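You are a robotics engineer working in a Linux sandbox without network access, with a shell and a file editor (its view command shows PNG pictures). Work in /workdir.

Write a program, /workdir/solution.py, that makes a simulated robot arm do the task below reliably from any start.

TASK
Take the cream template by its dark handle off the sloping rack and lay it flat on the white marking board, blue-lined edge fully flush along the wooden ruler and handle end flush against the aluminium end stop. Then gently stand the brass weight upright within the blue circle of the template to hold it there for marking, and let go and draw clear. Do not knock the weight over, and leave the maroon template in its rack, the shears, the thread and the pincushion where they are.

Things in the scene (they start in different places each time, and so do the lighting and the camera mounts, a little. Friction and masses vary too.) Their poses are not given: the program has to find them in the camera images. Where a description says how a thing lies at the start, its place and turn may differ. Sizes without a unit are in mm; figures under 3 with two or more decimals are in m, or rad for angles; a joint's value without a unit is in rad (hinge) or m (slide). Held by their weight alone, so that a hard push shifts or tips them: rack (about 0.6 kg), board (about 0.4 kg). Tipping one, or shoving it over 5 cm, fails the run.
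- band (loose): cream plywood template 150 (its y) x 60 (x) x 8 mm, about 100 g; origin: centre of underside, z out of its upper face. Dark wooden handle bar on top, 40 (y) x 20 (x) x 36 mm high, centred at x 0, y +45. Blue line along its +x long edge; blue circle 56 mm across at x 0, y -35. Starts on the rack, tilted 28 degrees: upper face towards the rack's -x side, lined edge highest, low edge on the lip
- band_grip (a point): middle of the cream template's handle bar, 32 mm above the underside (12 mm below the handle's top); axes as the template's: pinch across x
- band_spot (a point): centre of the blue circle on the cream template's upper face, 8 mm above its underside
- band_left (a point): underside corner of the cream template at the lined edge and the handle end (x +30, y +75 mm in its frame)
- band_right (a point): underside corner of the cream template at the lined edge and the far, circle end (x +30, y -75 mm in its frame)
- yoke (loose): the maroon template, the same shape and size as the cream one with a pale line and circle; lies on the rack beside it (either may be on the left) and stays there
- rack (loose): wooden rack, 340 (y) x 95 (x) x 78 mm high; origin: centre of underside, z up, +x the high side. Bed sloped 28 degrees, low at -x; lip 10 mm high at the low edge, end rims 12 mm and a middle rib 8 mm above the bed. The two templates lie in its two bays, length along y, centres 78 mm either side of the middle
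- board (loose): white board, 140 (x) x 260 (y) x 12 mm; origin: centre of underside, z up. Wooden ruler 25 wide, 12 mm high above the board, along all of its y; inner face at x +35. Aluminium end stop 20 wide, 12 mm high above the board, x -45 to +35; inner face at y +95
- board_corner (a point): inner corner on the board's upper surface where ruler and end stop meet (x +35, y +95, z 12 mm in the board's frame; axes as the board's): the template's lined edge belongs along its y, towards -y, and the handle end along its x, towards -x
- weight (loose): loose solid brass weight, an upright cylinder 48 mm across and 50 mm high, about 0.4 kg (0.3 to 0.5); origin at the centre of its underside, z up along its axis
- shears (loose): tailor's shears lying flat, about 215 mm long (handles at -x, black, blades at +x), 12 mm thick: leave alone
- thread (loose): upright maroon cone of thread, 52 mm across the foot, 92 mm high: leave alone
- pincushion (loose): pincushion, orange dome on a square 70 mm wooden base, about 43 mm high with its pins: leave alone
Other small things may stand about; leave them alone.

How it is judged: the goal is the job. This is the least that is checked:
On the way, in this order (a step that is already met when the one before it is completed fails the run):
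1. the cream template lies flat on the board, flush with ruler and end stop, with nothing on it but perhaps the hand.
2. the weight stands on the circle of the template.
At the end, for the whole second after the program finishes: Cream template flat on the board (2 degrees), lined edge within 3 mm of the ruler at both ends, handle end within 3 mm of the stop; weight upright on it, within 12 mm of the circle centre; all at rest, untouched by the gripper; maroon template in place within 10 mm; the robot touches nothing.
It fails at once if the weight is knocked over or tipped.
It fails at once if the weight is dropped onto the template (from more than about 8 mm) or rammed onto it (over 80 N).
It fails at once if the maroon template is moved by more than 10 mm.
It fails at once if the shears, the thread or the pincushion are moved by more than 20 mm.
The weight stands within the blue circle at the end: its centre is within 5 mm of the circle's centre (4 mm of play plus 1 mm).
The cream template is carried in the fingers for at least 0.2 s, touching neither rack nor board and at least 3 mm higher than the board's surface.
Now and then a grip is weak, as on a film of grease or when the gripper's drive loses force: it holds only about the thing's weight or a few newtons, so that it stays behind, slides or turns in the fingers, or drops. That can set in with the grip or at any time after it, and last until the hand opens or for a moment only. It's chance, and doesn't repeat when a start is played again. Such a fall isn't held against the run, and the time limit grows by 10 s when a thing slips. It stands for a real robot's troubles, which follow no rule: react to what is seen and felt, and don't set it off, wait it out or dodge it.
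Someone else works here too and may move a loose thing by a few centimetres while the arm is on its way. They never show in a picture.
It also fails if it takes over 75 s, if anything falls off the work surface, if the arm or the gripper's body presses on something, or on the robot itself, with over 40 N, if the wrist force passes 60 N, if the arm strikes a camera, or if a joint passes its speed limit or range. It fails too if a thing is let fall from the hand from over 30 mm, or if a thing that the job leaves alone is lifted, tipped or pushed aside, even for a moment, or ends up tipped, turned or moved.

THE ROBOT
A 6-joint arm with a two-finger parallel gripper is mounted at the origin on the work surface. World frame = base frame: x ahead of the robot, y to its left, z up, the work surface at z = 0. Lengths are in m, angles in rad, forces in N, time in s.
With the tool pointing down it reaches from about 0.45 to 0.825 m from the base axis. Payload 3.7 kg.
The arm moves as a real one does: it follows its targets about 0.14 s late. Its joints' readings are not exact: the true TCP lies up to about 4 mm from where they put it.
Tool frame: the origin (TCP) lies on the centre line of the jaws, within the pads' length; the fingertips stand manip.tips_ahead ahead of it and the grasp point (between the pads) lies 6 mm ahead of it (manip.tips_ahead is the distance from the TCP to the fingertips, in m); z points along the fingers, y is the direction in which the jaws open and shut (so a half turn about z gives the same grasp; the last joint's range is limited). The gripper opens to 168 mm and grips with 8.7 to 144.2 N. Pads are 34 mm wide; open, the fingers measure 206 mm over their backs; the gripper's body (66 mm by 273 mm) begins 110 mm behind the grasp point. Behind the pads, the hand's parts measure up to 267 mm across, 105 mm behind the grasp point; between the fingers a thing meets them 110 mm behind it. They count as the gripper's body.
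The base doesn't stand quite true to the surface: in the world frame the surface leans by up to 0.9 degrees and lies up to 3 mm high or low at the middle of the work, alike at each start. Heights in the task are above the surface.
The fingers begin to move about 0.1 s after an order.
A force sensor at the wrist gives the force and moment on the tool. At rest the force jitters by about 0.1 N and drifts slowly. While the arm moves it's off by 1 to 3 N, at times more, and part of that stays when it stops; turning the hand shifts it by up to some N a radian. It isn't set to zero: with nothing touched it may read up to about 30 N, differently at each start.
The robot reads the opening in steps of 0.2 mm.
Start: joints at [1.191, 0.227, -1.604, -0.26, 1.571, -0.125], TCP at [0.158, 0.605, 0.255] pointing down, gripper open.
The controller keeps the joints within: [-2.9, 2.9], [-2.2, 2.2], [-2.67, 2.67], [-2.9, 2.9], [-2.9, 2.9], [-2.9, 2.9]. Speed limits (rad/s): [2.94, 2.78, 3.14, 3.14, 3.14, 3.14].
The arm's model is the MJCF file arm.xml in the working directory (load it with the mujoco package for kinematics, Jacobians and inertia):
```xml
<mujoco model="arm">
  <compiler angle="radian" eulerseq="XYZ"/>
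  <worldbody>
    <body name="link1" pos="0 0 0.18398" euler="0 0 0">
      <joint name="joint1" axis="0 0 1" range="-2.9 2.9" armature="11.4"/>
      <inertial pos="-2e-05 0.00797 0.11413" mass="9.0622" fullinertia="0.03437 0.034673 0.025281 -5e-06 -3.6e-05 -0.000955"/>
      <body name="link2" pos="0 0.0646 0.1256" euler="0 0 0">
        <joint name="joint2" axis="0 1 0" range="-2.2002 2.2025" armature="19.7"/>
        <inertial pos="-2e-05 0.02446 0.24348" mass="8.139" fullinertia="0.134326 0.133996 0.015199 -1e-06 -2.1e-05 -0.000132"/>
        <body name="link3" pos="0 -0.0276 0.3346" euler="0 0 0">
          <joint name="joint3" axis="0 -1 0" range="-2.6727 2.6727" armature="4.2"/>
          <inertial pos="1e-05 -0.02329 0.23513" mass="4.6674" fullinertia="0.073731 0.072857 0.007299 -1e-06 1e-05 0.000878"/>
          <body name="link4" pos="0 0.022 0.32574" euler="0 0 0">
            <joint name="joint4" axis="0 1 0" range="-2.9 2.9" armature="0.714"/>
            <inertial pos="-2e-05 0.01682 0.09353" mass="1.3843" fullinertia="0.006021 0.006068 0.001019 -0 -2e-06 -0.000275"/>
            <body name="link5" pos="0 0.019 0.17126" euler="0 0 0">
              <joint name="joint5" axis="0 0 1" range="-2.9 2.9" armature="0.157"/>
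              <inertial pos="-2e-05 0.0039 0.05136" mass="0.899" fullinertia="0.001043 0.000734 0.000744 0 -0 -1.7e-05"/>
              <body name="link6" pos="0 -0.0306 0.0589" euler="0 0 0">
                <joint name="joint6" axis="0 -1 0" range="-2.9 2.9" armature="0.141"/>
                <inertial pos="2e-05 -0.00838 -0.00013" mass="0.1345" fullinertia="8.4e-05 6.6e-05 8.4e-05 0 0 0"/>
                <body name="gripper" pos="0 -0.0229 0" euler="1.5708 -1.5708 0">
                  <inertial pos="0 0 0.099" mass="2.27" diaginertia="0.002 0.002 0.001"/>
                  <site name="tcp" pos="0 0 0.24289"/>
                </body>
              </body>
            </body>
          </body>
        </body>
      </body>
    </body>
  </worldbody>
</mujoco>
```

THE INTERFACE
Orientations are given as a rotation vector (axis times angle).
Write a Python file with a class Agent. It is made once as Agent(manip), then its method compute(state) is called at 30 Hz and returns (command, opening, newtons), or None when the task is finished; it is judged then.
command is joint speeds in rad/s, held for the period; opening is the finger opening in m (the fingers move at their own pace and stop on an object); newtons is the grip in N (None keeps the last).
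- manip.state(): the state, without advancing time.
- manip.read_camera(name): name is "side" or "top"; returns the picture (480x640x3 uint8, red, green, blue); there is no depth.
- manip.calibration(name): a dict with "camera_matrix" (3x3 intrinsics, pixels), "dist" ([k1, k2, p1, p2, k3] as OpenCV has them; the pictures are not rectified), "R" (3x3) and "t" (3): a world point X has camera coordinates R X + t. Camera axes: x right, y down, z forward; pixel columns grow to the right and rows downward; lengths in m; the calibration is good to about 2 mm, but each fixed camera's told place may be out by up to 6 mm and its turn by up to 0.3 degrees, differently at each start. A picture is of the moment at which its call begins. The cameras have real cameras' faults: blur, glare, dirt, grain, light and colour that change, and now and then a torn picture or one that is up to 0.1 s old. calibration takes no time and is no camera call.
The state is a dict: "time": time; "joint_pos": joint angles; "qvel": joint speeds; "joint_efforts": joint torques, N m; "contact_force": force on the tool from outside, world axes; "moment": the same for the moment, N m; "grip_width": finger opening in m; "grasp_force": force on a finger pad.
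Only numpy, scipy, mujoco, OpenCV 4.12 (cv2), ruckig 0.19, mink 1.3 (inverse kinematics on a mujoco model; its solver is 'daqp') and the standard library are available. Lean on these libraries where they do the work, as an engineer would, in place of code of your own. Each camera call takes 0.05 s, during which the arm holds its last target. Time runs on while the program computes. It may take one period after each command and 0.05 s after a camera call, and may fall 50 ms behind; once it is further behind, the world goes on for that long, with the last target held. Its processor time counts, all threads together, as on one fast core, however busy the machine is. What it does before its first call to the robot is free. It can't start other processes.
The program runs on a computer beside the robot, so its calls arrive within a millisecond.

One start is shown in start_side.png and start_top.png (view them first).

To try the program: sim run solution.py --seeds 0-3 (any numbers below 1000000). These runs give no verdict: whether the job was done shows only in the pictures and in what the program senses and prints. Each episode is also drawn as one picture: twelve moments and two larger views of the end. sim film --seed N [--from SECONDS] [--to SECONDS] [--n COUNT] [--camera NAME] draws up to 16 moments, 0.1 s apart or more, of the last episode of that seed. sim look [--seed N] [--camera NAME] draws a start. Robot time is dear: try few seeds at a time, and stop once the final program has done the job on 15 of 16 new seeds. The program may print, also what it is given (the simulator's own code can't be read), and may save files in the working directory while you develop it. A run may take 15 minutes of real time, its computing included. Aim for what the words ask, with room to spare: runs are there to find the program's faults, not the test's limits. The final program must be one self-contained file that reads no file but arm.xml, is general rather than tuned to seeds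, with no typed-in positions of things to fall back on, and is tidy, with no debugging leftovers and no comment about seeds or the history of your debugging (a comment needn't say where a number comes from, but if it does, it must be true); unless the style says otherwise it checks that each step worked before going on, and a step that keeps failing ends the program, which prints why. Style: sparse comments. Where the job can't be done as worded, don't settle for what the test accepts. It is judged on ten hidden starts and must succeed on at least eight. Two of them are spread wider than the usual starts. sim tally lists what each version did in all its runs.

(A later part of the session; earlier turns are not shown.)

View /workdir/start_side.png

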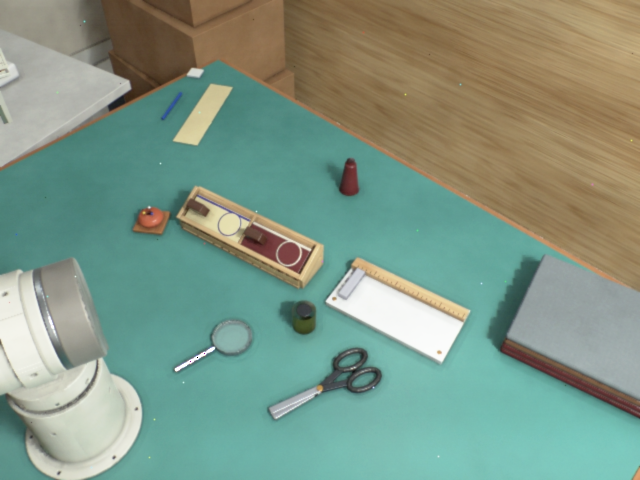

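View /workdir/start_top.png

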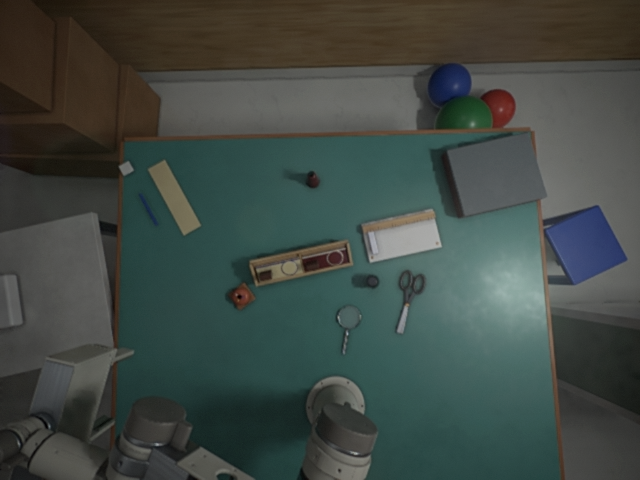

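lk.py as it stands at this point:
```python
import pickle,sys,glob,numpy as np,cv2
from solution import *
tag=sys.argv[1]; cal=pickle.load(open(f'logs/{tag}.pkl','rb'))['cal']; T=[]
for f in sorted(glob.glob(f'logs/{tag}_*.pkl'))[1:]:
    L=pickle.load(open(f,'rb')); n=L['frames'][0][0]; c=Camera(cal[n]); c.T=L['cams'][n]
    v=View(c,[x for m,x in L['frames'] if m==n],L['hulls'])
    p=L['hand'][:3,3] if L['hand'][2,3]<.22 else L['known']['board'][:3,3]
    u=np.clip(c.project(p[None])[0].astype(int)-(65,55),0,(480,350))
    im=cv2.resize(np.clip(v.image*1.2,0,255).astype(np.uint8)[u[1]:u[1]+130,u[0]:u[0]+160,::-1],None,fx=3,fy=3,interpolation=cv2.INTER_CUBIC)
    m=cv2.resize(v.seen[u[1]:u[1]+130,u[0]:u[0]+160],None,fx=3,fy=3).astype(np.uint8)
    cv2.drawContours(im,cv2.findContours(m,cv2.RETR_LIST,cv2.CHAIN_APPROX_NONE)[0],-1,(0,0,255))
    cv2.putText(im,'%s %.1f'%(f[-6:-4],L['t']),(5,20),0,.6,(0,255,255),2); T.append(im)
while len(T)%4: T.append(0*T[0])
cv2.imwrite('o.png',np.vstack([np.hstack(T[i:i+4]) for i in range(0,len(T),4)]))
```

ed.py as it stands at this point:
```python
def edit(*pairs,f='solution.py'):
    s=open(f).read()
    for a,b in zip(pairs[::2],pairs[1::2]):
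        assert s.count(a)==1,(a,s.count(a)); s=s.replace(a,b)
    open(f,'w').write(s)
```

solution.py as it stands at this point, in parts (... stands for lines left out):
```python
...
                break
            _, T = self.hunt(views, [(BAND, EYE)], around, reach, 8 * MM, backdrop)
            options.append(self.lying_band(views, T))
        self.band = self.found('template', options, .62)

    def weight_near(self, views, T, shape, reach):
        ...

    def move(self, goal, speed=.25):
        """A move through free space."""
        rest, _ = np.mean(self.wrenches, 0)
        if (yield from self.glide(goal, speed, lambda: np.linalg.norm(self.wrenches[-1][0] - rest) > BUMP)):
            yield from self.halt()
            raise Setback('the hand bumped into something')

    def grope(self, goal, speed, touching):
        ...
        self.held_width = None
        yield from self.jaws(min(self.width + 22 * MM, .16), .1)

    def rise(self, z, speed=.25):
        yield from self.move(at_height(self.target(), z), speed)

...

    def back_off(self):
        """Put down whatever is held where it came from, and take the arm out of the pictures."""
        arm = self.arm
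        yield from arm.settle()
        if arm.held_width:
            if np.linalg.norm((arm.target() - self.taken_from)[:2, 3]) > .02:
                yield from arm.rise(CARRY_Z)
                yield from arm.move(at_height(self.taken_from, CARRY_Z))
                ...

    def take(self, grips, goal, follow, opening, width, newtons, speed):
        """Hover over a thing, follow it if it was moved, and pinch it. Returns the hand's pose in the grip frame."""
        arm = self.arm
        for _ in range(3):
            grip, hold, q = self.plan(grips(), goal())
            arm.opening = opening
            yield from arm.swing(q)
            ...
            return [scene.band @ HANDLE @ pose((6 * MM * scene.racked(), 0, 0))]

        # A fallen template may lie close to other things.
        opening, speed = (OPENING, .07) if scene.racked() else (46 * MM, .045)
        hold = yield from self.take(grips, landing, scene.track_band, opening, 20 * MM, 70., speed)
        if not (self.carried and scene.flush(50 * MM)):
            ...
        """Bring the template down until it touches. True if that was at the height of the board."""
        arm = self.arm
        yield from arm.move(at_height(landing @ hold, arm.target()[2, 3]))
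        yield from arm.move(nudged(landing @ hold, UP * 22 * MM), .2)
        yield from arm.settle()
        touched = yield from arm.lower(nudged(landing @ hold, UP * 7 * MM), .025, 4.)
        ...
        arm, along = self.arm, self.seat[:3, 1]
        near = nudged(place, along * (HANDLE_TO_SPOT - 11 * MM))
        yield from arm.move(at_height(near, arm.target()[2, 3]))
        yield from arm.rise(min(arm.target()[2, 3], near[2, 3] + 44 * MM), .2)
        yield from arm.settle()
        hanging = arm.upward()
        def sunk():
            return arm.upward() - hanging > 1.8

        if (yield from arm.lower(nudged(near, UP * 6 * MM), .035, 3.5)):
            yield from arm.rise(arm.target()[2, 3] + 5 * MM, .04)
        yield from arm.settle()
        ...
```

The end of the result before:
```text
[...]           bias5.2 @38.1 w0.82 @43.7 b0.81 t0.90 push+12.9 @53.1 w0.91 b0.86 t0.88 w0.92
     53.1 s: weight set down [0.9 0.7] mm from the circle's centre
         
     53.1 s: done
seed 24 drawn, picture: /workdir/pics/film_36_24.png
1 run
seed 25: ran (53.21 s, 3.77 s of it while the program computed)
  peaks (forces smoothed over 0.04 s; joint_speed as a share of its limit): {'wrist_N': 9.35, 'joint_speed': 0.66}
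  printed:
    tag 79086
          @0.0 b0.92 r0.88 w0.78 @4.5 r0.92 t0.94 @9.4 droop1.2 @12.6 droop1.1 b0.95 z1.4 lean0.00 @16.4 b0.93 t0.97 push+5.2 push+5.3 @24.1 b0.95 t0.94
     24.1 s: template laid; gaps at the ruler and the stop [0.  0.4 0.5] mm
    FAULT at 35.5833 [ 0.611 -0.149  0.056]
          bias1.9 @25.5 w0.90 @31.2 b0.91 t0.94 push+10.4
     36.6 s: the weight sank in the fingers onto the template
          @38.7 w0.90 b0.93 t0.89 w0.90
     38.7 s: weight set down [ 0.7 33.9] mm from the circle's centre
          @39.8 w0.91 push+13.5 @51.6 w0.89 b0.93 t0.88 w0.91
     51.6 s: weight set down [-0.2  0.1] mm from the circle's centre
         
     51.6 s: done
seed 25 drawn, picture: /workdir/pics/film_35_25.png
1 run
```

```bash
cd /workdir; python lk.py 18410; cp o.png o1.png; python plot.py 08630 17 22 p1.png;  python plot.py 95501 12.5 17 p2.png; python -c "
import cv2,numpy as np
a=cv2.imread('p1.png');b=cv2.imread('p2.png')
cv2.imwrite('p1.png',np.vstack([a[:330],a[660:1320],b[:330],b[660:1320]]))"; sim film --seed 24 --from 13.5 --to 16 --n 12
```

View /workdir/o1.png

View /workdir/p1.png

```text
picture: /workdir/pics/part_1_24.png
```

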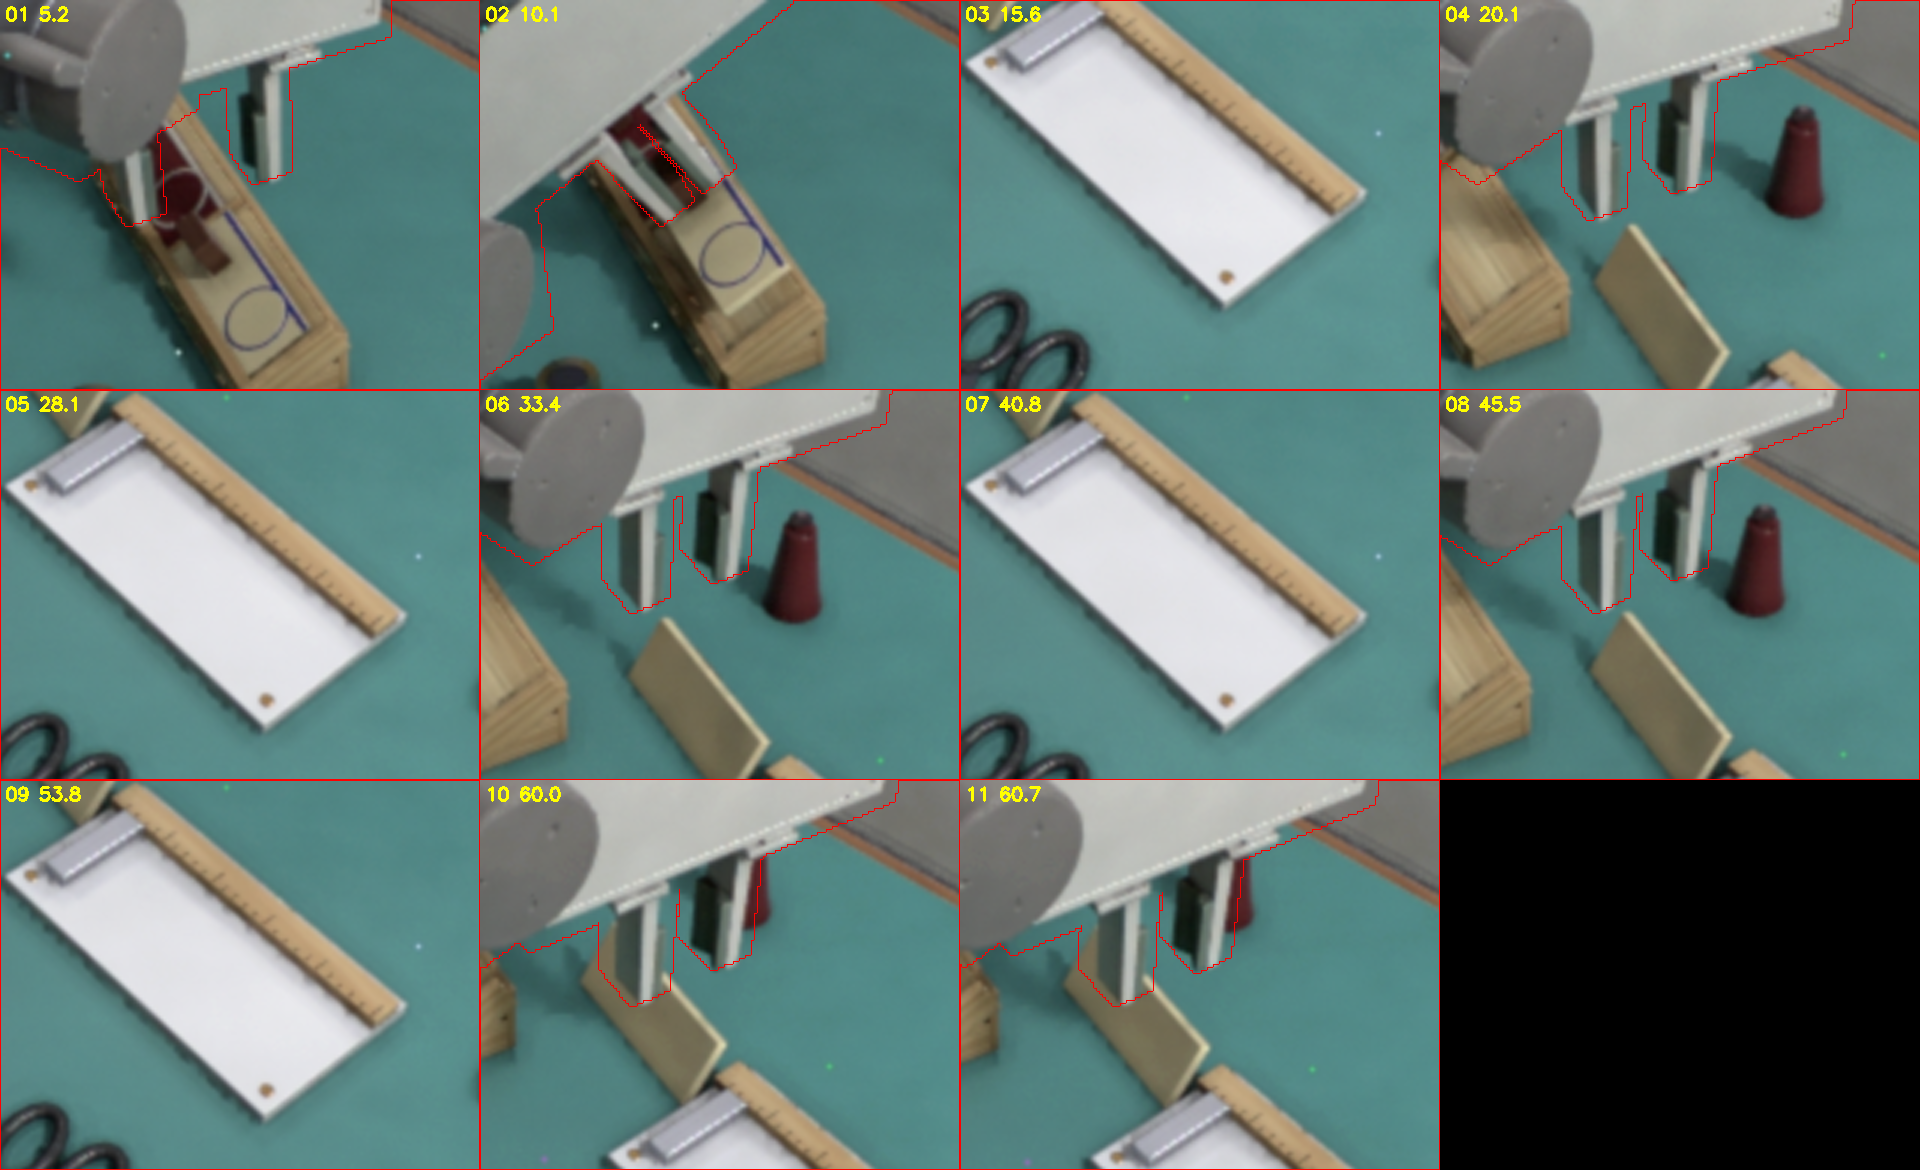

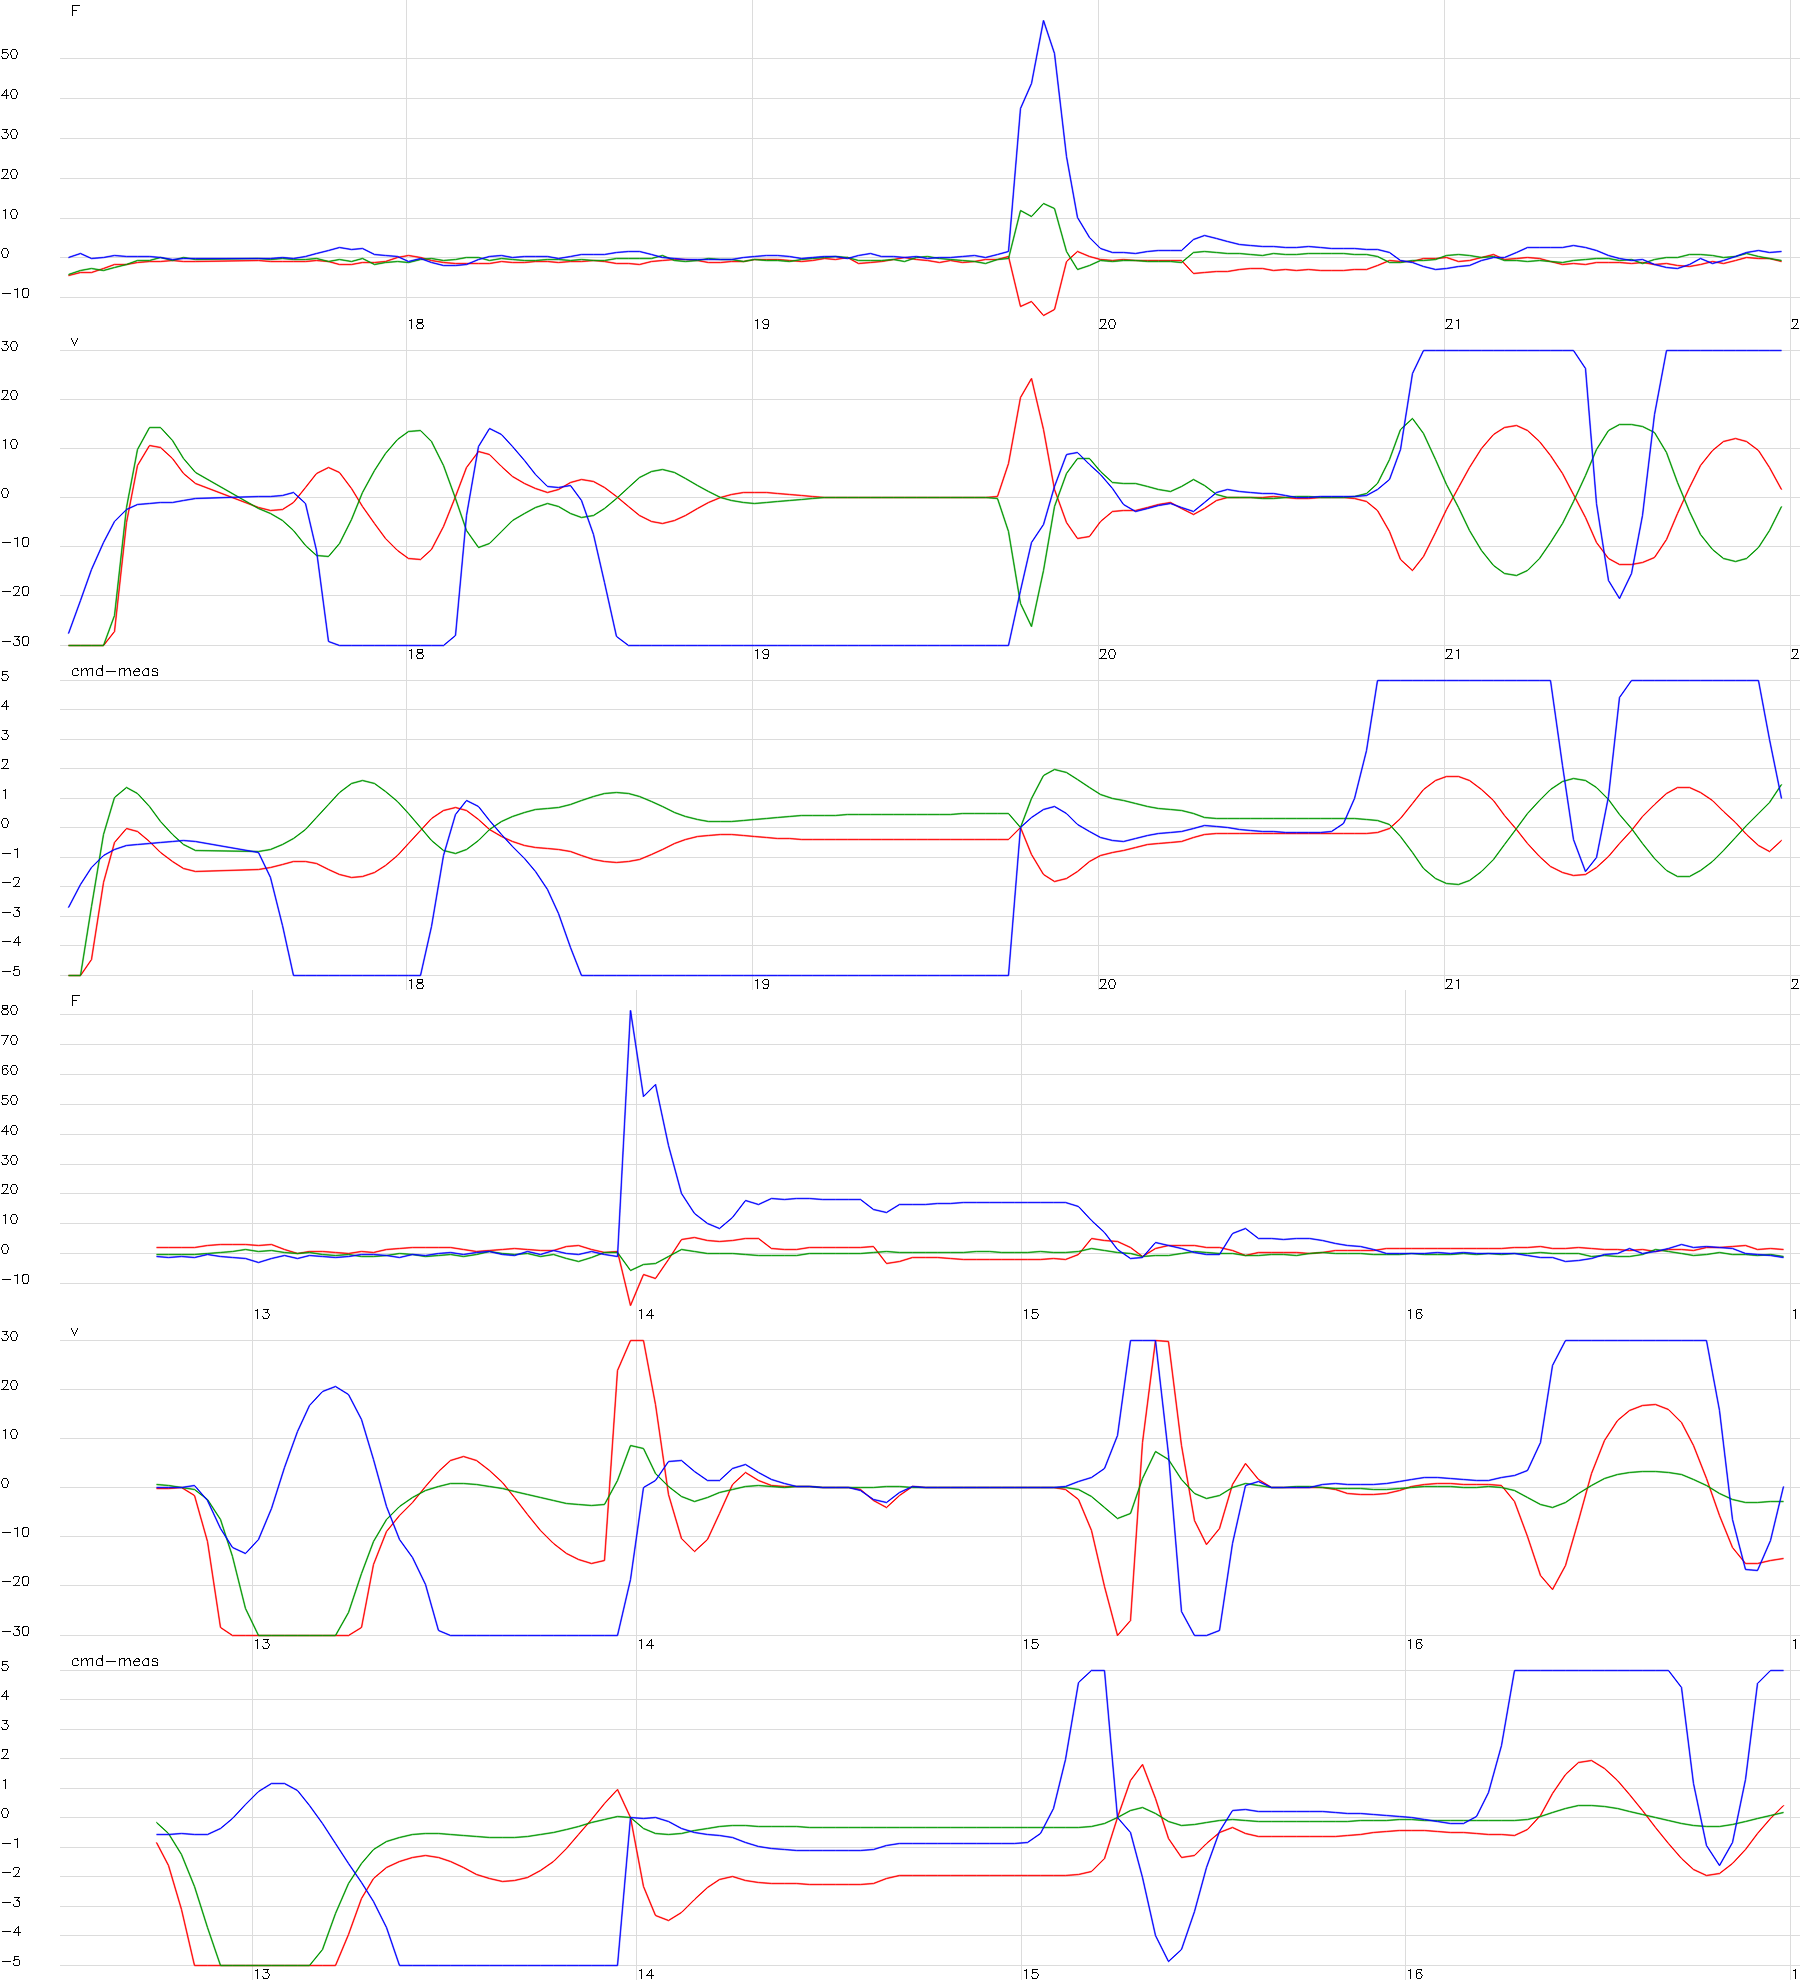

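```bash
cd /workdir; python - <<'E'
from ed import edit
edit("(46 * MM, .045)","(46 * MM, .024)",
"options, .62)","options, .7)",
"""        rest, _ = np.mean(self.wrenches, 0)
        if (yield from self.glide(goal, speed, lambda: np.linalg.norm(self.wrenches[-1][0] - rest) > BUMP)):
            yield from self.halt()
""","""        rest, _ = np.mean(self.wrenches, 0)
        way = (goal - self.target())[:3, 3] / (apart(goal, self.target()) + 1e-9)
        if (yield from self.glide(goal, speed, lambda: (rest - self.state['contact_force']) @ way > BUMP)):
""",
"""        arm = self.arm
        yield from arm.settle()
        if arm.held_width:""","""        arm = self.arm
        yield from arm.halt()
        yield from arm.settle()
        if arm.held_width:""",
"nudged(landing @ hold, UP * 22 * MM), .2)","nudged(landing @ hold, UP * 22 * MM), .12)",
"near[2, 3] + 44 * MM), .2)","near[2, 3] + 44 * MM), .12)",
"nudged(near, UP * 6 * MM), .035, 3.5)","nudged(near, UP * 6 * MM), .03, 3.5)",
"    def rise(self, z, speed=.25):","    def rise(self, z, speed=.25):")
s=open('solution.py').read()
s=s.replace("arm.rise(","arm.to_height(").replace("def rise(","def to_height(")
open('solution.py','w').write(s)
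E
sed -n '/^class Scene/,$p' solution.py; awk 'length>120' solution.py; python -m pyflakes solution.py
```

```text
class Scene:
    """Where the things were last seen."""

    MIDDLE, REACH = pose((.6, 0, 0)), (.33, .5)             # the area to search: what the arm can reach
    ALL_TURNS = np.radians(np.arange(0, 360, 12))

    def __init__(self, views):
        _, board = self.hunt(views, [(BOARD, EYE)])
        (_, rack), self.side = max(((self.hunt(views, rack_items(s)), s) for s in (1, -1)), key=lambda r: r[0][0])
        weight = self.hunt_weight(views)
        self.surface, (self.board, self.rack, self.weight) = reconcile(views, [
            ([(BOARD, EYE)], board, LEVEL), (rack_items(self.side), rack, LEVEL),
            ([(WEIGHT_ON_TABLE, EYE)], weight, UPRIGHT)])
        self.band = self.rack @ bay(self.side)
        for name, items, T in (('board', [(BOARD, EYE)], self.board), ('rack', rack_items(self.side), self.rack),
                               ('weight', self.weight_items(), self.weight)):
            self.found(name, [fit(views, items, T, UPRIGHT, blurs=(1.1,))], .45)
        self.map_clutter(views)

    def hunt(self, views, items, around=MIDDLE, reach=REACH, cell=12 * MM, backdrop=TABLE):
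        _, T = search(views, items, around, reach, self.ALL_TURNS, cell, backdrop)
        return search(views, items, T, .02, np.radians([-8, -4, 0, 4, 8]), cell / 2, backdrop)

    def hunt_weight(self, views):
        """The likeliest place of the weight on the table, once the look-alike thread is set aside."""
        _, thread = search(views, [(THREAD, EYE)], self.MIDDLE, self.REACH, cell=5 * MM)
        views = [v.without([(THREAD, thread)]) for v in views]
        return search(views, [(WEIGHT_ON_TABLE, EYE)], self.MIDDLE, self.REACH, cell=5 * MM)[1]

    def found(self, name, candidates, least=.42):
        likeness, T = max(candidates, key=itemgetter(0))
        if likeness < least:
            raise Setback(f'the {name} cannot be seen in a pose to work with')
        return T

    def on_board(self, T):
        x, y, z = (inv(self.board) @ T)[:3, 3]
        return abs(x) < .07 and abs(y) < .13 and z > BOARD_TOP / 2

    def racked(self):
        return apart(self.band, self.rack @ bay(self.side)) < .015

    def weight_items(self):
        return [(WEIGHT_ON_BOARD if self.on_board(self.weight) else WEIGHT_ON_TABLE, EYE)]

    def furniture(self):
        return [(BOARD, self.board), *placed(self.rack, rack_items(self.side, False))]

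    def on_top(self):
        return placed(self.weight, self.weight_items()) if self.on_board(self.weight) else []

    def flush(self, within):
        g = gaps(self.board, self.band)
        return g.max() < within and g.min() > -4 * MM and tilt_of(self.band) < np.radians(2)

    def off_centre(self):
        return (inv(self.band @ SPOT) @ self.weight)[:3, 3]

    def move_band(self, T):
        if self.on_board(self.weight):
            self.weight = T @ inv(self.band) @ self.weight
        self.band = T

    def track_rack(self, views):
        racked, before = self.racked(), self.rack
        self.rack = self.found('rack', [track(views, rack_items(self.side, racked), before)])
        if racked:
            self.band = self.rack @ inv(before) @ self.band

    def track_board(self, views, held=()):
        before = self.board
        laden = [(BAND, self.band)] if self.on_board(self.band) and not held else []
        items = [(BOARD, EYE), *placed(inv(before), laden + self.on_top())]
        after = self.found('board', [track(views, items, before, over=held)])
        if self.on_board(self.weight):
            self.weight = after @ inv(before) @ self.weight
        if laden:
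            self.band = after @ inv(before) @ self.band
        self.board = after

    def fit_band(self, views, T, spread=LEVEL):
        return fit(views, [(BAND, EYE)], T, spread, self.furniture(), self.on_top())

    def track_band(self, views):
        """Follow the template and whatever it lies on."""
        if self.racked():
            self.track_rack(views)
            under = placed(self.rack, rack_items(self.side, False))
            likeness, T = fit(views, [(BAND, EYE)], self.band, (.003, .003, 0, 0, 0, .01), under[:2], under[2:])
            if likeness > 0:                                # 0: hidden by the arm, so the rack stands for it
                self.band = self.found('template', [(likeness, T)])
            return
        if self.on_board(self.band):
            self.track_board(views)
        self.band = self.found('template', [track(
            views, [(BAND, EYE)], self.band, LEVEL, self.furniture(), self.on_top(),
            WHITE if self.on_board(self.band) else TABLE)])
        if self.on_board(self.band):
            _, self.board = fit(views, [(BOARD, EYE)], self.board, over=[(BAND, self.band), *self.on_top()], blurs=(1.1,))

    def lying_band(self, views, T):
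        """Likeness and pose of a template near T that may lie at any slant, but more likely lies flat."""
        likeness, T = self.fit_band(views, self.fit_band(views, T, FREE)[1], FREE)
        level = BOARD_TOP if self.on_board(T) else 0
        if tilt_of(T) < np.radians(8) and abs(T[2, 3] - level) < 8 * MM:
            flat = self.fit_band(views, levelled(T, level))
            if flat[0] > likeness - .03:
                return flat
        return likeness, T

    def find_band(self, views):
        """Look for the template where it was and, failing that, wherever it may have fallen."""
        with suppress(Setback):
            self.track_band(views)
        options = [self.fit_band(views, self.band) if self.racked() else self.lying_band(views, self.band)]
        for around, reach, backdrop in ((self.board @ SEAT, .14, WHITE), (self.MIDDLE, self.REACH, TABLE),
                                        (self.rack @ bay(0), .16, WOOD), (at_height(self.rack, .065), .2, WOOD),
                                        (self.board @ SEAT, .2, TABLE)):
            if options[-1][0] > .78:
                break
            _, T = self.hunt(views, [(BAND, EYE)], around, reach, 8 * MM, backdrop)
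            options.append(self.lying_band(views, T))
        self.band = self.found('template', options, .7)

    def weight_near(self, views, T, shape, reach):
        under = [*self.furniture(), (BAND, self.band)]
        return track(views, [(shape, EYE)], T, UPRIGHT, under, (), TABLE if shape is WEIGHT_ON_TABLE else CREAM, reach)

    def track_weight(self, views):
        self.weight = self.found('weight', [self.weight_near(views, self.weight, self.weight_items()[0][0], .06)])

    def find_weight(self, views):
        """Look for the upright weight on the table, on the board and on the template."""
        options = [self.weight_near(views, self.hunt_weight(views), WEIGHT_ON_TABLE, .01)]
        for level in BOARD_TOP, BOARD_TOP + SPOT[2, 3]:
            likeness, T = self.weight_near(views, at_height(self.board, level), WEIGHT_ON_BOARD, .13)
            x, y, _ = (inv(self.band) @ T)[:3, 3]
            if self.on_board(T) and (abs(x) < .03 and abs(y) < .075) == (level > BOARD_TOP):
                options.append((likeness, T))
        self.weight = self.found('weight', options, .5)

    def survey(self, views):
        """Find everything again, from pictures that the arm is clear of."""
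        self.track_rack(views)
        self.track_board(views)
        self.find_weight(views)
        self.find_band(views)
        self.map_clutter(views)

    def map_clutter(self, views):
        points = clutter_near(views, self.weight[:3, 3])
        self.clutter = points[np.linalg.norm((points - self.weight[:3, 3])[:, :2], axis=1) > 38 * MM]


# ---------------------------------------------------------------- the arm

JOINT_LIMITS = np.array([2.9, 2.2, 2.67, 2.9, 2.9, 2.9])
JOINT_SPEED = 1.9
GRASP_AHEAD = 6 * MM
SENSOR_LEVER = .25                                          # from the wrist sensor to a held thing
BUMP = 14.
DOWN = np.array([[0, 1, 0, 0], [1, 0, 0, 0], [0, 0, -1, 0], [0, 0, 0, 1.]])     # fingers down, jaws along x
CUBE = np.array([(x, y, z) for x in (-1, 1) for y in (-1, 1) for z in (-1, 1)])


def profile(start, goal, speed, acceleration):
    """Jerk-limited positions from start to goal, one for each control period."""
    n = len(start)
    request, trajectory = ruckig.InputParameter(n), ruckig.Trajectory(n)
    request.current_position, request.target_position = list(start), list(goal)
    request.max_velocity, request.max_acceleration = [speed] * n, [acceleration] * n
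    request.max_jerk = [8 * acceleration] * n
    request.synchronization = ruckig.Synchronization.Phase
    ruckig.Ruckig(n).calculate(request, trajectory)
    times = np.minimum(np.arange(DT, trajectory.duration + DT, DT), trajectory.duration)
    return [np.array(trajectory.at_time(t)[0]) for t in times]


class Arm:
    """Motion of the grasp point. The moves are generators that yield one command for each period."""

    def __init__(self, manip):
        self.config = mink.Configuration(mujoco.MjModel.from_xml_path('arm.xml'))
        self.task = mink.FrameTask('tcp', 'site', position_cost=1., orientation_cost=.3)
        self.limits = [mink.ConfigurationLimit(self.config.model, min_distance_from_limits=.015)]
        self.tips = manip.tips_ahead - GRASP_AHEAD
        self.surface = np.eye(4)
        self.wrenches = deque(maxlen=4)
        self.sense(manip.state())
        self.q = self.state['joint_pos'].copy()
        self.home = self.q.copy()
        self.opening, self.newtons = self.width, None
        self.held_width = None

    def sense(self, state):
        self.state = state
        self.width = state['grip_width']
        self.wrenches.append((state['contact_force'], state['moment']))

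    def upward(self):
        return np.mean(self.wrenches, 0)[0, 2]

    def forward(self, q):
        self.config.update(q)
        tcp = self.config.get_transform_frame_to_world('tcp', 'site').as_matrix()
        return inv(self.surface) @ tcp @ pose(UP * GRASP_AHEAD)

    def hand(self):
        return self.forward(self.state['joint_pos'])

    def target(self):
        return self.forward(self.q)

    def inverse(self, T, seed):
        """Joint angles near `seed` that reach T, or None."""
        self.config.update(seed)
        self.task.set_target(mink.SE3.from_matrix(self.surface @ T @ pose(-UP * GRASP_AHEAD)))
        for _ in range(12):
            if np.abs(self.task.compute_error(self.config)).max() < 3e-5:
                return self.config.q.copy()
            step = mink.solve_ik(self.config, [self.task], 1., 'daqp', 1e-7, limits=self.limits)
            self.config.integrate_inplace(step / max(1, np.abs(step).max() / .4), 1.)
        return None

    def roomy(self, q):
        """Whether the joints are well inside their ranges and the wrist is well clear of the base."""
        if q is None or np.any(np.abs(q) > JOINT_LIMITS - .03) or q[2] > -.3:
            return False
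        self.config.update(q)
        return self.config.data.body('link4').xpos[:2] @ (np.cos(q[0]), np.sin(q[0])) > .145

    def route(self, poses):
        """Joint angles at the first of the poses, if the arm can go through them all; else None."""
        q = self.home.copy()
        q[0] = np.arctan2(poses[0][1, 3], poses[0][0, 3])
        turn = q[5] - yaw_of(poses[0] @ inv(self.forward(q)))
        q[5] = np.clip((turn + np.pi) % (2 * np.pi) - np.pi, -2.8, 2.8)
        first = q = self.inverse(poses[0], q)
        for A, B in zip(poses, poses[1:]):
            for s in (1 / 3, 2 / 3, 1):
                if not self.roomy(q):
                    return None
                q = self.inverse(between(A, B, s), q)
        return first if self.roomy(q) else None

    def hulls(self):
        """Point sets whose hulls cover the arm, with a margin."""
        hand, half = self.hand(), self.width / 2
        boxes = [((0, side * (half + .011), self.tips - .06), (.021, .015, .064)) for side in (-1, 1)]
        boxes.append(((0, 0, -.18), (.04, .143, .08)))
        data = self.config.data
        joints, across = apply(inv(self.surface), data.xpos[1:]), data.body('link2').xmat[1::3]
        links = [*zip(joints, joints[1:]), *((p, p - .09 * across) for p in joints[1:4])]
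        ball = np.vstack([CUBE / np.sqrt(3), np.eye(3), -np.eye(3)]) * .075
        return ([apply(hand, centre + CUBE * size) for centre, size in boxes]
                + [np.vstack([a + ball, b + ball]) for a, b in links])

    def step(self, q):
        speed = (q - self.q) / DT
        speed /= max(1, np.abs(speed).max() / (1.1 * JOINT_SPEED))
        self.q = self.q + speed * DT
        yield speed, self.opening, self.newtons
        if self.held_width and self.width < self.held_width - 5 * MM:
            self.held_width = None
            raise Setback('the thing slipped out of the fingers')

    def wait(self, seconds):
        for _ in range(round(seconds / DT)):
            yield from self.step(self.q)

    def settle(self):
        yield from self.wait(.27)
        for _ in range(10):
            if np.abs(self.state['qvel']).max() < .012:
                return
            yield from self.wait(DT)

    def halt(self):
        """Take the target back to where the arm is, so that it stops pressing on."""
        q = self.state['joint_pos']
        for _ in range(3):
            yield from self.step(q)

    def swing(self, q):
        for point in profile(self.q, q, JOINT_SPEED, 4.):
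            yield from self.step(point)

    def glide(self, goal, speed, stop):
        """Go to the goal. Returns True if `stop` ended the move early."""
        start = self.target()
        length = max(apart(start, goal), .25 * np.linalg.norm(turn_between(start, goal)), 1e-5)
        for s in profile([0.], [length], speed, min(.9, 6 * speed)):
            if stop():
                return True
            q = self.inverse(between(start, goal, s[0] / length), self.q)
            if q is None:
                raise Setback('the arm cannot reach there')
            yield from self.step(q)
        return False

    def move(self, goal, speed=.25):
        """A move through free space."""
        rest, _ = np.mean(self.wrenches, 0)
        way = (goal - self.target())[:3, 3] / (apart(goal, self.target()) + 1e-9)
        if (yield from self.glide(goal, speed, lambda: (rest - self.state['contact_force']) @ way > BUMP)):
            raise Setback('the hand bumped into something')

    def grope(self, goal, speed, touching):
        touched = yield from self.glide(goal, speed, touching)
        for _ in range(6):                                  # the arm is still catching up
            touched = touched or touching()
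            if not touched:
                yield from self.wait(DT)
        return touched

    def lower(self, goal, speed, newtons):
        """Go down to the goal, or until the upward force has risen by `newtons`. True if it did."""
        rest = self.upward()
        touched = yield from self.grope(goal, speed, lambda: self.state['contact_force'][2] - rest > newtons)
        if touched:
            yield from self.halt()
< truncated lines 322-420 >
...         self.survey()
                yield from self.work()
                return
            except Setback as trouble:
                self.say(f'setback: {trouble}')
            if self.too_late():
                break
        self.say('giving up: ' + ('no time is left' if self.too_late() else f'{ATTEMPTS} setbacks'))
        if self.arm.held_width or self.arm.target()[2, 3] < CARRY_Z - MM:
            with suppress(Setback):
                yield from self.back_off()

    def too_late(self):
        """Whether the weight is already on the board and there is no time left to mend anything."""
        return self.scene and self.scene.on_board(self.scene.weight) and self.arm.state['time'] > TIME_LIMIT - 17

    def survey(self):
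        if self.scene:
            self.scene.survey(self.look('side', 'top'))
        else:
            self.cameras = {name: Camera(self.manip.calibration(name)) for name in ('side', 'top')}
            self.scene = Scene(self.look('side', 'top'))
            self.arm.surface = self.scene.surface

    def work(self):
        scene = self.scene
        if not scene.flush(FLUSH):
            yield from self.lay_band()
        for _ in range(3):
            if np.linalg.norm(scene.off_centre()) < CENTRED:
                self.say('done')
                return
            if self.too_late():
                raise Setback('the weight is off the centre of the circle')
            yield from self.set_weight()
        raise Setback('the weight keeps missing the circle')

    def back_off(self):
        """Put down whatever is held where it came from, and take the arm out of the pictures."""
        arm = self.arm
        yield from arm.halt()
        yield from arm.settle()
        if arm.held_width:
            if np.linalg.norm((arm.target() - self.taken_from)[:2, 3]) > .02:
                yield from arm.to_height(CARRY_Z)
                yield from arm.move(at_height(self.taken_from, CARRY_Z))
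                yield from arm.move(nudged(self.taken_from, UP * .03), .15)
                yield from arm.settle()
            yield from arm.lower(nudged(self.taken_from, -UP * 2 * MM), .02, 6.)
        yield from arm.release()
        here = arm.target()
        upright = pose(here[:3, 3], UP * yaw_of(here @ inv(DOWN))) @ DOWN
        yield from arm.to_height(max(here[2, 3], CLEAR_Z + .015))
        yield from arm.move(at_height(upright, max(here[2, 3], CARRY_Z + .02)))
        yield from arm.swing(arm.home)
        yield from arm.settle()

    def plan(self, grips, goal):
        """Choose among the grip frames, best first, one that the arm can take and carry to `goal`.

        Returns the frame, the hand's pose in it, and the joint angles for hovering above it.
        """
        for lean in 0, .25, -.25, .5, -.5:
            for grip in grips:
                options = []
                for flip in 0, np.pi:
                    hold = pose(rotvec=(lean, 0, 0)) @ DOWN @ pose(rotvec=UP * flip)
                    above = levelled(grip, CARRY_Z)
                    way = above, nudged(grip, UP * LIFT), grip, above, levelled(goal, CARRY_Z), goal
                    q = self.arm.route([T @ hold for T in way])
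                    if q is not None:
                        options.append((np.abs(q - self.arm.q).max(), grip, hold, q))
                if options:
                    return min(options, key=itemgetter(0))[1:]
        raise Setback("the thing or its place is out of the arm's reach")

    def take(self, grips, goal, follow, opening, width, newtons, speed):
        """Hover over a thing, follow it if it was moved, and pinch it. Returns the hand's pose in the grip frame."""
        arm = self.arm
        for _ in range(3):
            grip, hold, q = self.plan(grips(), goal())
            arm.opening = opening
            yield from arm.swing(q)
            follow((yield from self.glance()))
            now = min(grips(), key=lambda T: np.linalg.norm(turn_between(grip, T)))
            if apart(grip, now) < 5 * MM and np.linalg.norm(turn_between(grip, now)) < .05:
                yield from arm.move(at_height(now @ hold, max(now[2, 3] + LIFT, CLEAR_Z)))
                yield from arm.wait(.2)
                if (yield from arm.lower(now @ hold, speed, 9.)):
                    if arm.hand()[2, 3] - now[2, 3] > 12 * MM:
                        raise Setback('a finger came down on something')
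                    yield from arm.to_height(arm.target()[2, 3] + 2 * MM, .03)
                yield from arm.pinch(width, newtons)
                self.taken_from = arm.target()
                return hold
        raise Setback('the thing does not stay in one place')

    def lay_band(self):
        arm, scene = self.arm, self.scene

        def landing():
            return scene.board @ SEAT @ LANDING @ HANDLE

        def grips():
            # Aiming up the slope makes the fingers slide the template rather than shove the rack by its lip.
            return [scene.band @ HANDLE @ pose((6 * MM * scene.racked(), 0, 0))]

        # A fallen template may lie close to other things.
        opening, speed = (OPENING, .07) if scene.racked() else (46 * MM, .024)
        hold = yield from self.take(grips, landing, scene.track_band, opening, 20 * MM, 70., speed)
        if not (self.carried and scene.flush(50 * MM)):
            if scene.on_board(scene.weight):
                raise Setback('the weight is in the way of the template')
            yield from self.carry_band(landing, hold)
        yield from self.seat_band(hold)

    def carry_band(self, landing, hold):
        arm, scene = self.arm, self.scene
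        yield from arm.to_height(arm.target()[2, 3] + LIFT, .12)
        droop, _ = self.droop((yield from self.glance()), hold)
        if droop > np.radians(7):
            raise Setback('the template turned in the fingers')
        yield from arm.to_height(max(arm.target()[2, 3], CLEAR_Z))
        yield from arm.move(levelled(arm.target() @ inv(hold), CARRY_Z) @ hold)
        yield from arm.move(at_height(landing() @ hold, CARRY_Z), .4)
        self.carried = True
        for retry in False, True, True:
            before, views = scene.board, (yield from self.glance())
            droop, band = self.droop(views, hold)
            scene.track_board(views, [(BAND, band)])
            if droop > np.radians(5) or retry and apart(before, scene.board) < 5 * MM:
                break
            if (yield from self.land_band(landing(), hold)):
                return
            yield from arm.to_height(arm.target()[2, 3] + 20 * MM, .1)
        yield from self.ease_down(landing(), hold, max(droop, 0))
        raise Setback('the template hung crooked, so it was laid down to be taken afresh')

    def droop(self, views, hold):
        """The angle by which the template's far end has sunk in the fingers, and the template's pose."""
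        grip = self.arm.hand() @ inv(hold)
        options = []
        for angle in np.radians([0, 7, 14, 21, 30, 40, 50, 60, 70]):
            options.append(fit(views, [(BAND, inv(HANDLE))], grip @ pose(rotvec=(angle, 0, 0)), PINCHED,
                               self.scene.furniture()))
            if options[-1][0] > .8:
                break
        likeness, T = max(options, key=itemgetter(0))
        if likeness < .4:                                   # not to be seen: the landing height will tell
            T = grip
        return turn_between(grip, T) @ grip[:3, 0], T @ inv(HANDLE)

    def land_band(self, landing, hold):
        """Bring the template down until it touches. True if that was at the height of the board."""
        arm = self.arm
        yield from arm.move(at_height(landing @ hold, arm.target()[2, 3]))
        yield from arm.move(nudged(landing @ hold, UP * 22 * MM), .12)
        yield from arm.settle()
        touched = yield from arm.lower(nudged(landing @ hold, UP * 7 * MM), .025, 4.)
        if not touched and not (yield from arm.lower(nudged(landing @ hold, -UP * 12 * MM), .009, 2.5)):
            raise Setback('the board was not felt under the template')
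        return arm.hand()[2, 3] - landing[2, 3] < 8 * MM

    def ease_down(self, landing, hold, droop):
        """Stand a crooked template's low end on the board, swing the handle down around it and let go."""
        arm = self.arm
        arm.newtons = 9.
        far_end = landing @ inv(HANDLE) @ pose((0, -75 * MM, 0))
        for angle in np.linspace(droop + .12, .12, 2 + int(droop / .3)):
            grip = far_end @ pose(rotvec=(angle, 0, 0)) @ inv(far_end) @ landing
            yield from arm.move(nudged(landing, (grip - landing)[:3, 3]) @ hold, .06)
        yield from arm.lower(landing @ hold, .015, 10.)
        yield from arm.release()
        self.scene.band = landing @ inv(HANDLE)

    def seat_band(self, hold):
        """Slide the template, just off the board, against the ruler and the end stop, and let go."""
        arm, scene = self.arm, self.scene
        grip = arm.hand() @ inv(hold)
        scene.band = at_height(grip @ inv(HANDLE), BOARD_TOP)
        self.taken_from = arm.target()
        scene.track_band((yield from self.glance()))
        shift = scene.board @ SEAT @ pose((-4 * MM, -4 * MM, 0)) @ inv(scene.band)
        yield from arm.move(nudged(arm.target(), UP * 2.5 * MM), .03)
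        yield from arm.move(shift @ arm.target(), .04)
        yield from arm.settle()
        across, along = scene.board[:3, 0], scene.board[:3, 1]
        felt_ruler = yield from arm.push(across, 11 * MM)
        # Easing off the ruler keeps its friction from being taken for the end stop.
        yield from arm.move(nudged(arm.target(), -across * 1.5 * MM), .02)
        yield from arm.wait(.27)
        felt_stop = yield from arm.push(along, 11 * MM)
        if not (felt_ruler and felt_stop):
            self.say('a touch was not felt; the picture will tell whether the template is flush')
        yield from arm.move(nudged(arm.target(), (2.5 * across + .7 * along) * MM), .01)
        yield from arm.lower(nudged(arm.target(), -UP * 6 * MM), .007, 2.)
        yield from arm.wait(.2)
        grip = arm.hand() @ inv(hold)
        yield from arm.release()
        yield from arm.to_height(CARRY_Z)
        scene.move_band(scene.board @ SEAT)
        views = yield from self.glance()
        scene.track_band(views)
        if scene.on_board(scene.weight):
            scene.track_weight(views)
        self.say(f'template laid; gaps at the ruler and the stop {np.round(gaps(scene.board, scene.band) / MM, 1)} mm')
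        if not scene.flush(FLUSH):
            raise Setback('the template is not flush')
        # The jaws were centred on the handle, which tells how far off the cameras are across the template.
        self.seat = scene.board @ SEAT
        arm.surface = arm.surface @ pose(across * (inv(self.seat @ HANDLE) @ grip)[0, 3])

    def weight_grips(self):
        """Grip frames for the weight: those with room for the fingers first, then by the least turn."""
        scene = self.scene
        ranked = []
        for turn in [0] if scene.on_board(scene.weight) else np.radians(np.arange(-90, 91, 15)):
            grip = pose(scene.weight[:3, 3], UP * (yaw_of(scene.band) + turn)) @ WEIGHT_GRIP
            beyond = np.abs(apply(inv(grip), scene.clutter)[:, :2]) - (OPENING / 2 + 19 * MM, 17 * MM)
            room = np.linalg.norm(np.maximum(beyond, 0), axis=1).min(initial=20 * MM)
            ranked.append((abs(turn) * MM - room, grip))
        return [grip for _, grip in sorted(ranked, key=itemgetter(0))[:4]]

    def set_weight(self):
        arm, scene = self.arm, self.scene

        def spot():
            seen = scene.board @ SEAT
            if self.seat is None or apart(self.seat @ SPOT, seen @ SPOT) > 2.5 * MM:     # else trust the touch
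                self.seat = seen
            return self.seat @ SPOT @ pose((self.aim, 0, 0)) @ WEIGHT_GRIP

        again = scene.on_board(scene.weight) and np.linalg.norm(scene.off_centre()) < .04
        hold = yield from self.take(self.weight_grips, spot, scene.track_weight, OPENING, 48 * MM, 60., .08)
        if again:
            yield from arm.to_height(arm.target()[2, 3] + 8 * MM, .04)
        else:
            scene.weight = levelled(scene.weight, 0)
            yield from arm.to_height(CARRY_Z, .2)
            yield from arm.move(at_height(spot() @ hold, CARRY_Z), .35)
            views = yield from self.glance()
            scene.track_band(views)
            if not scene.flush(STILL_FLUSH):
                raise Setback('the template is no longer flush')
        yield from self.stand_weight(spot() @ hold)
        yield from arm.to_height(CARRY_Z + .04)
        views = yield from self.glance()
        scene.weight = at_height(arm.hand() @ inv(hold), (scene.band @ SPOT)[2, 3])
        scene.track_weight(views)
        scene.track_band(views)
        scene.track_weight(views)
        self.say(f"weight set down {np.round(scene.off_centre()[:2] / MM, 1)} mm from the circle's centre")
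        self.aim -= np.clip(scene.off_centre()[0], -6 * MM, 6 * MM)
        if not scene.flush(STILL_FLUSH):
            raise Setback('the template is no longer flush')

    def stand_weight(self, place):
        """Set the weight down on the circle, measuring along the template from a touch on the handle."""
        arm, along = self.arm, self.seat[:3, 1]
        near = nudged(place, along * (HANDLE_TO_SPOT - 11 * MM))
        yield from arm.move(at_height(near, arm.target()[2, 3]))
        yield from arm.to_height(min(arm.target()[2, 3], near[2, 3] + 44 * MM), .12)
        yield from arm.settle()
        hanging = arm.upward()

        def sunk():
            return arm.upward() - hanging > 1.8

        if (yield from arm.lower(nudged(near, UP * 6 * MM), .03, 3.5)):
            yield from arm.to_height(arm.target()[2, 3] + 5 * MM, .04)
        yield from arm.settle()
        if not sunk() and not (yield from arm.push(along, 25 * MM)):
            raise Setback("the template's handle was not felt")
        travel = (arm.hand() - place)[:3, 3] @ along - HANDLE_TO_SPOT
        place = at_height(nudged(place, along * travel), arm.hand()[2, 3])
        yield from arm.glide(place, .05, sunk)
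        yield from arm.settle()
        if sunk():
            self.say('the weight sank in the fingers onto the template')
        else:
            yield from arm.move(nudged(arm.target(), (place - arm.hand())[:3, 3]), .01)
        touched = yield from arm.lower(nudged(arm.target(), -UP * 15 * MM), .007, 2.5)
        if not touched and not sunk():
            raise Setback('the template was not felt under the weight')
        yield from arm.release()
        poses = [nudged(T, np.r_[d[:2], 0] * .05, UP * d[2] * .2) for (_, T, _), d in zip(things, x[15:].reshape(-1, 3))]
            _, self.board = fit(views, [(BOARD, EYE)], self.board, over=[(BAND, self.band), *self.on_top()], blurs=(1.1,))
solution.py:1001:9: local variable 'arm' is assigned to but never used
```

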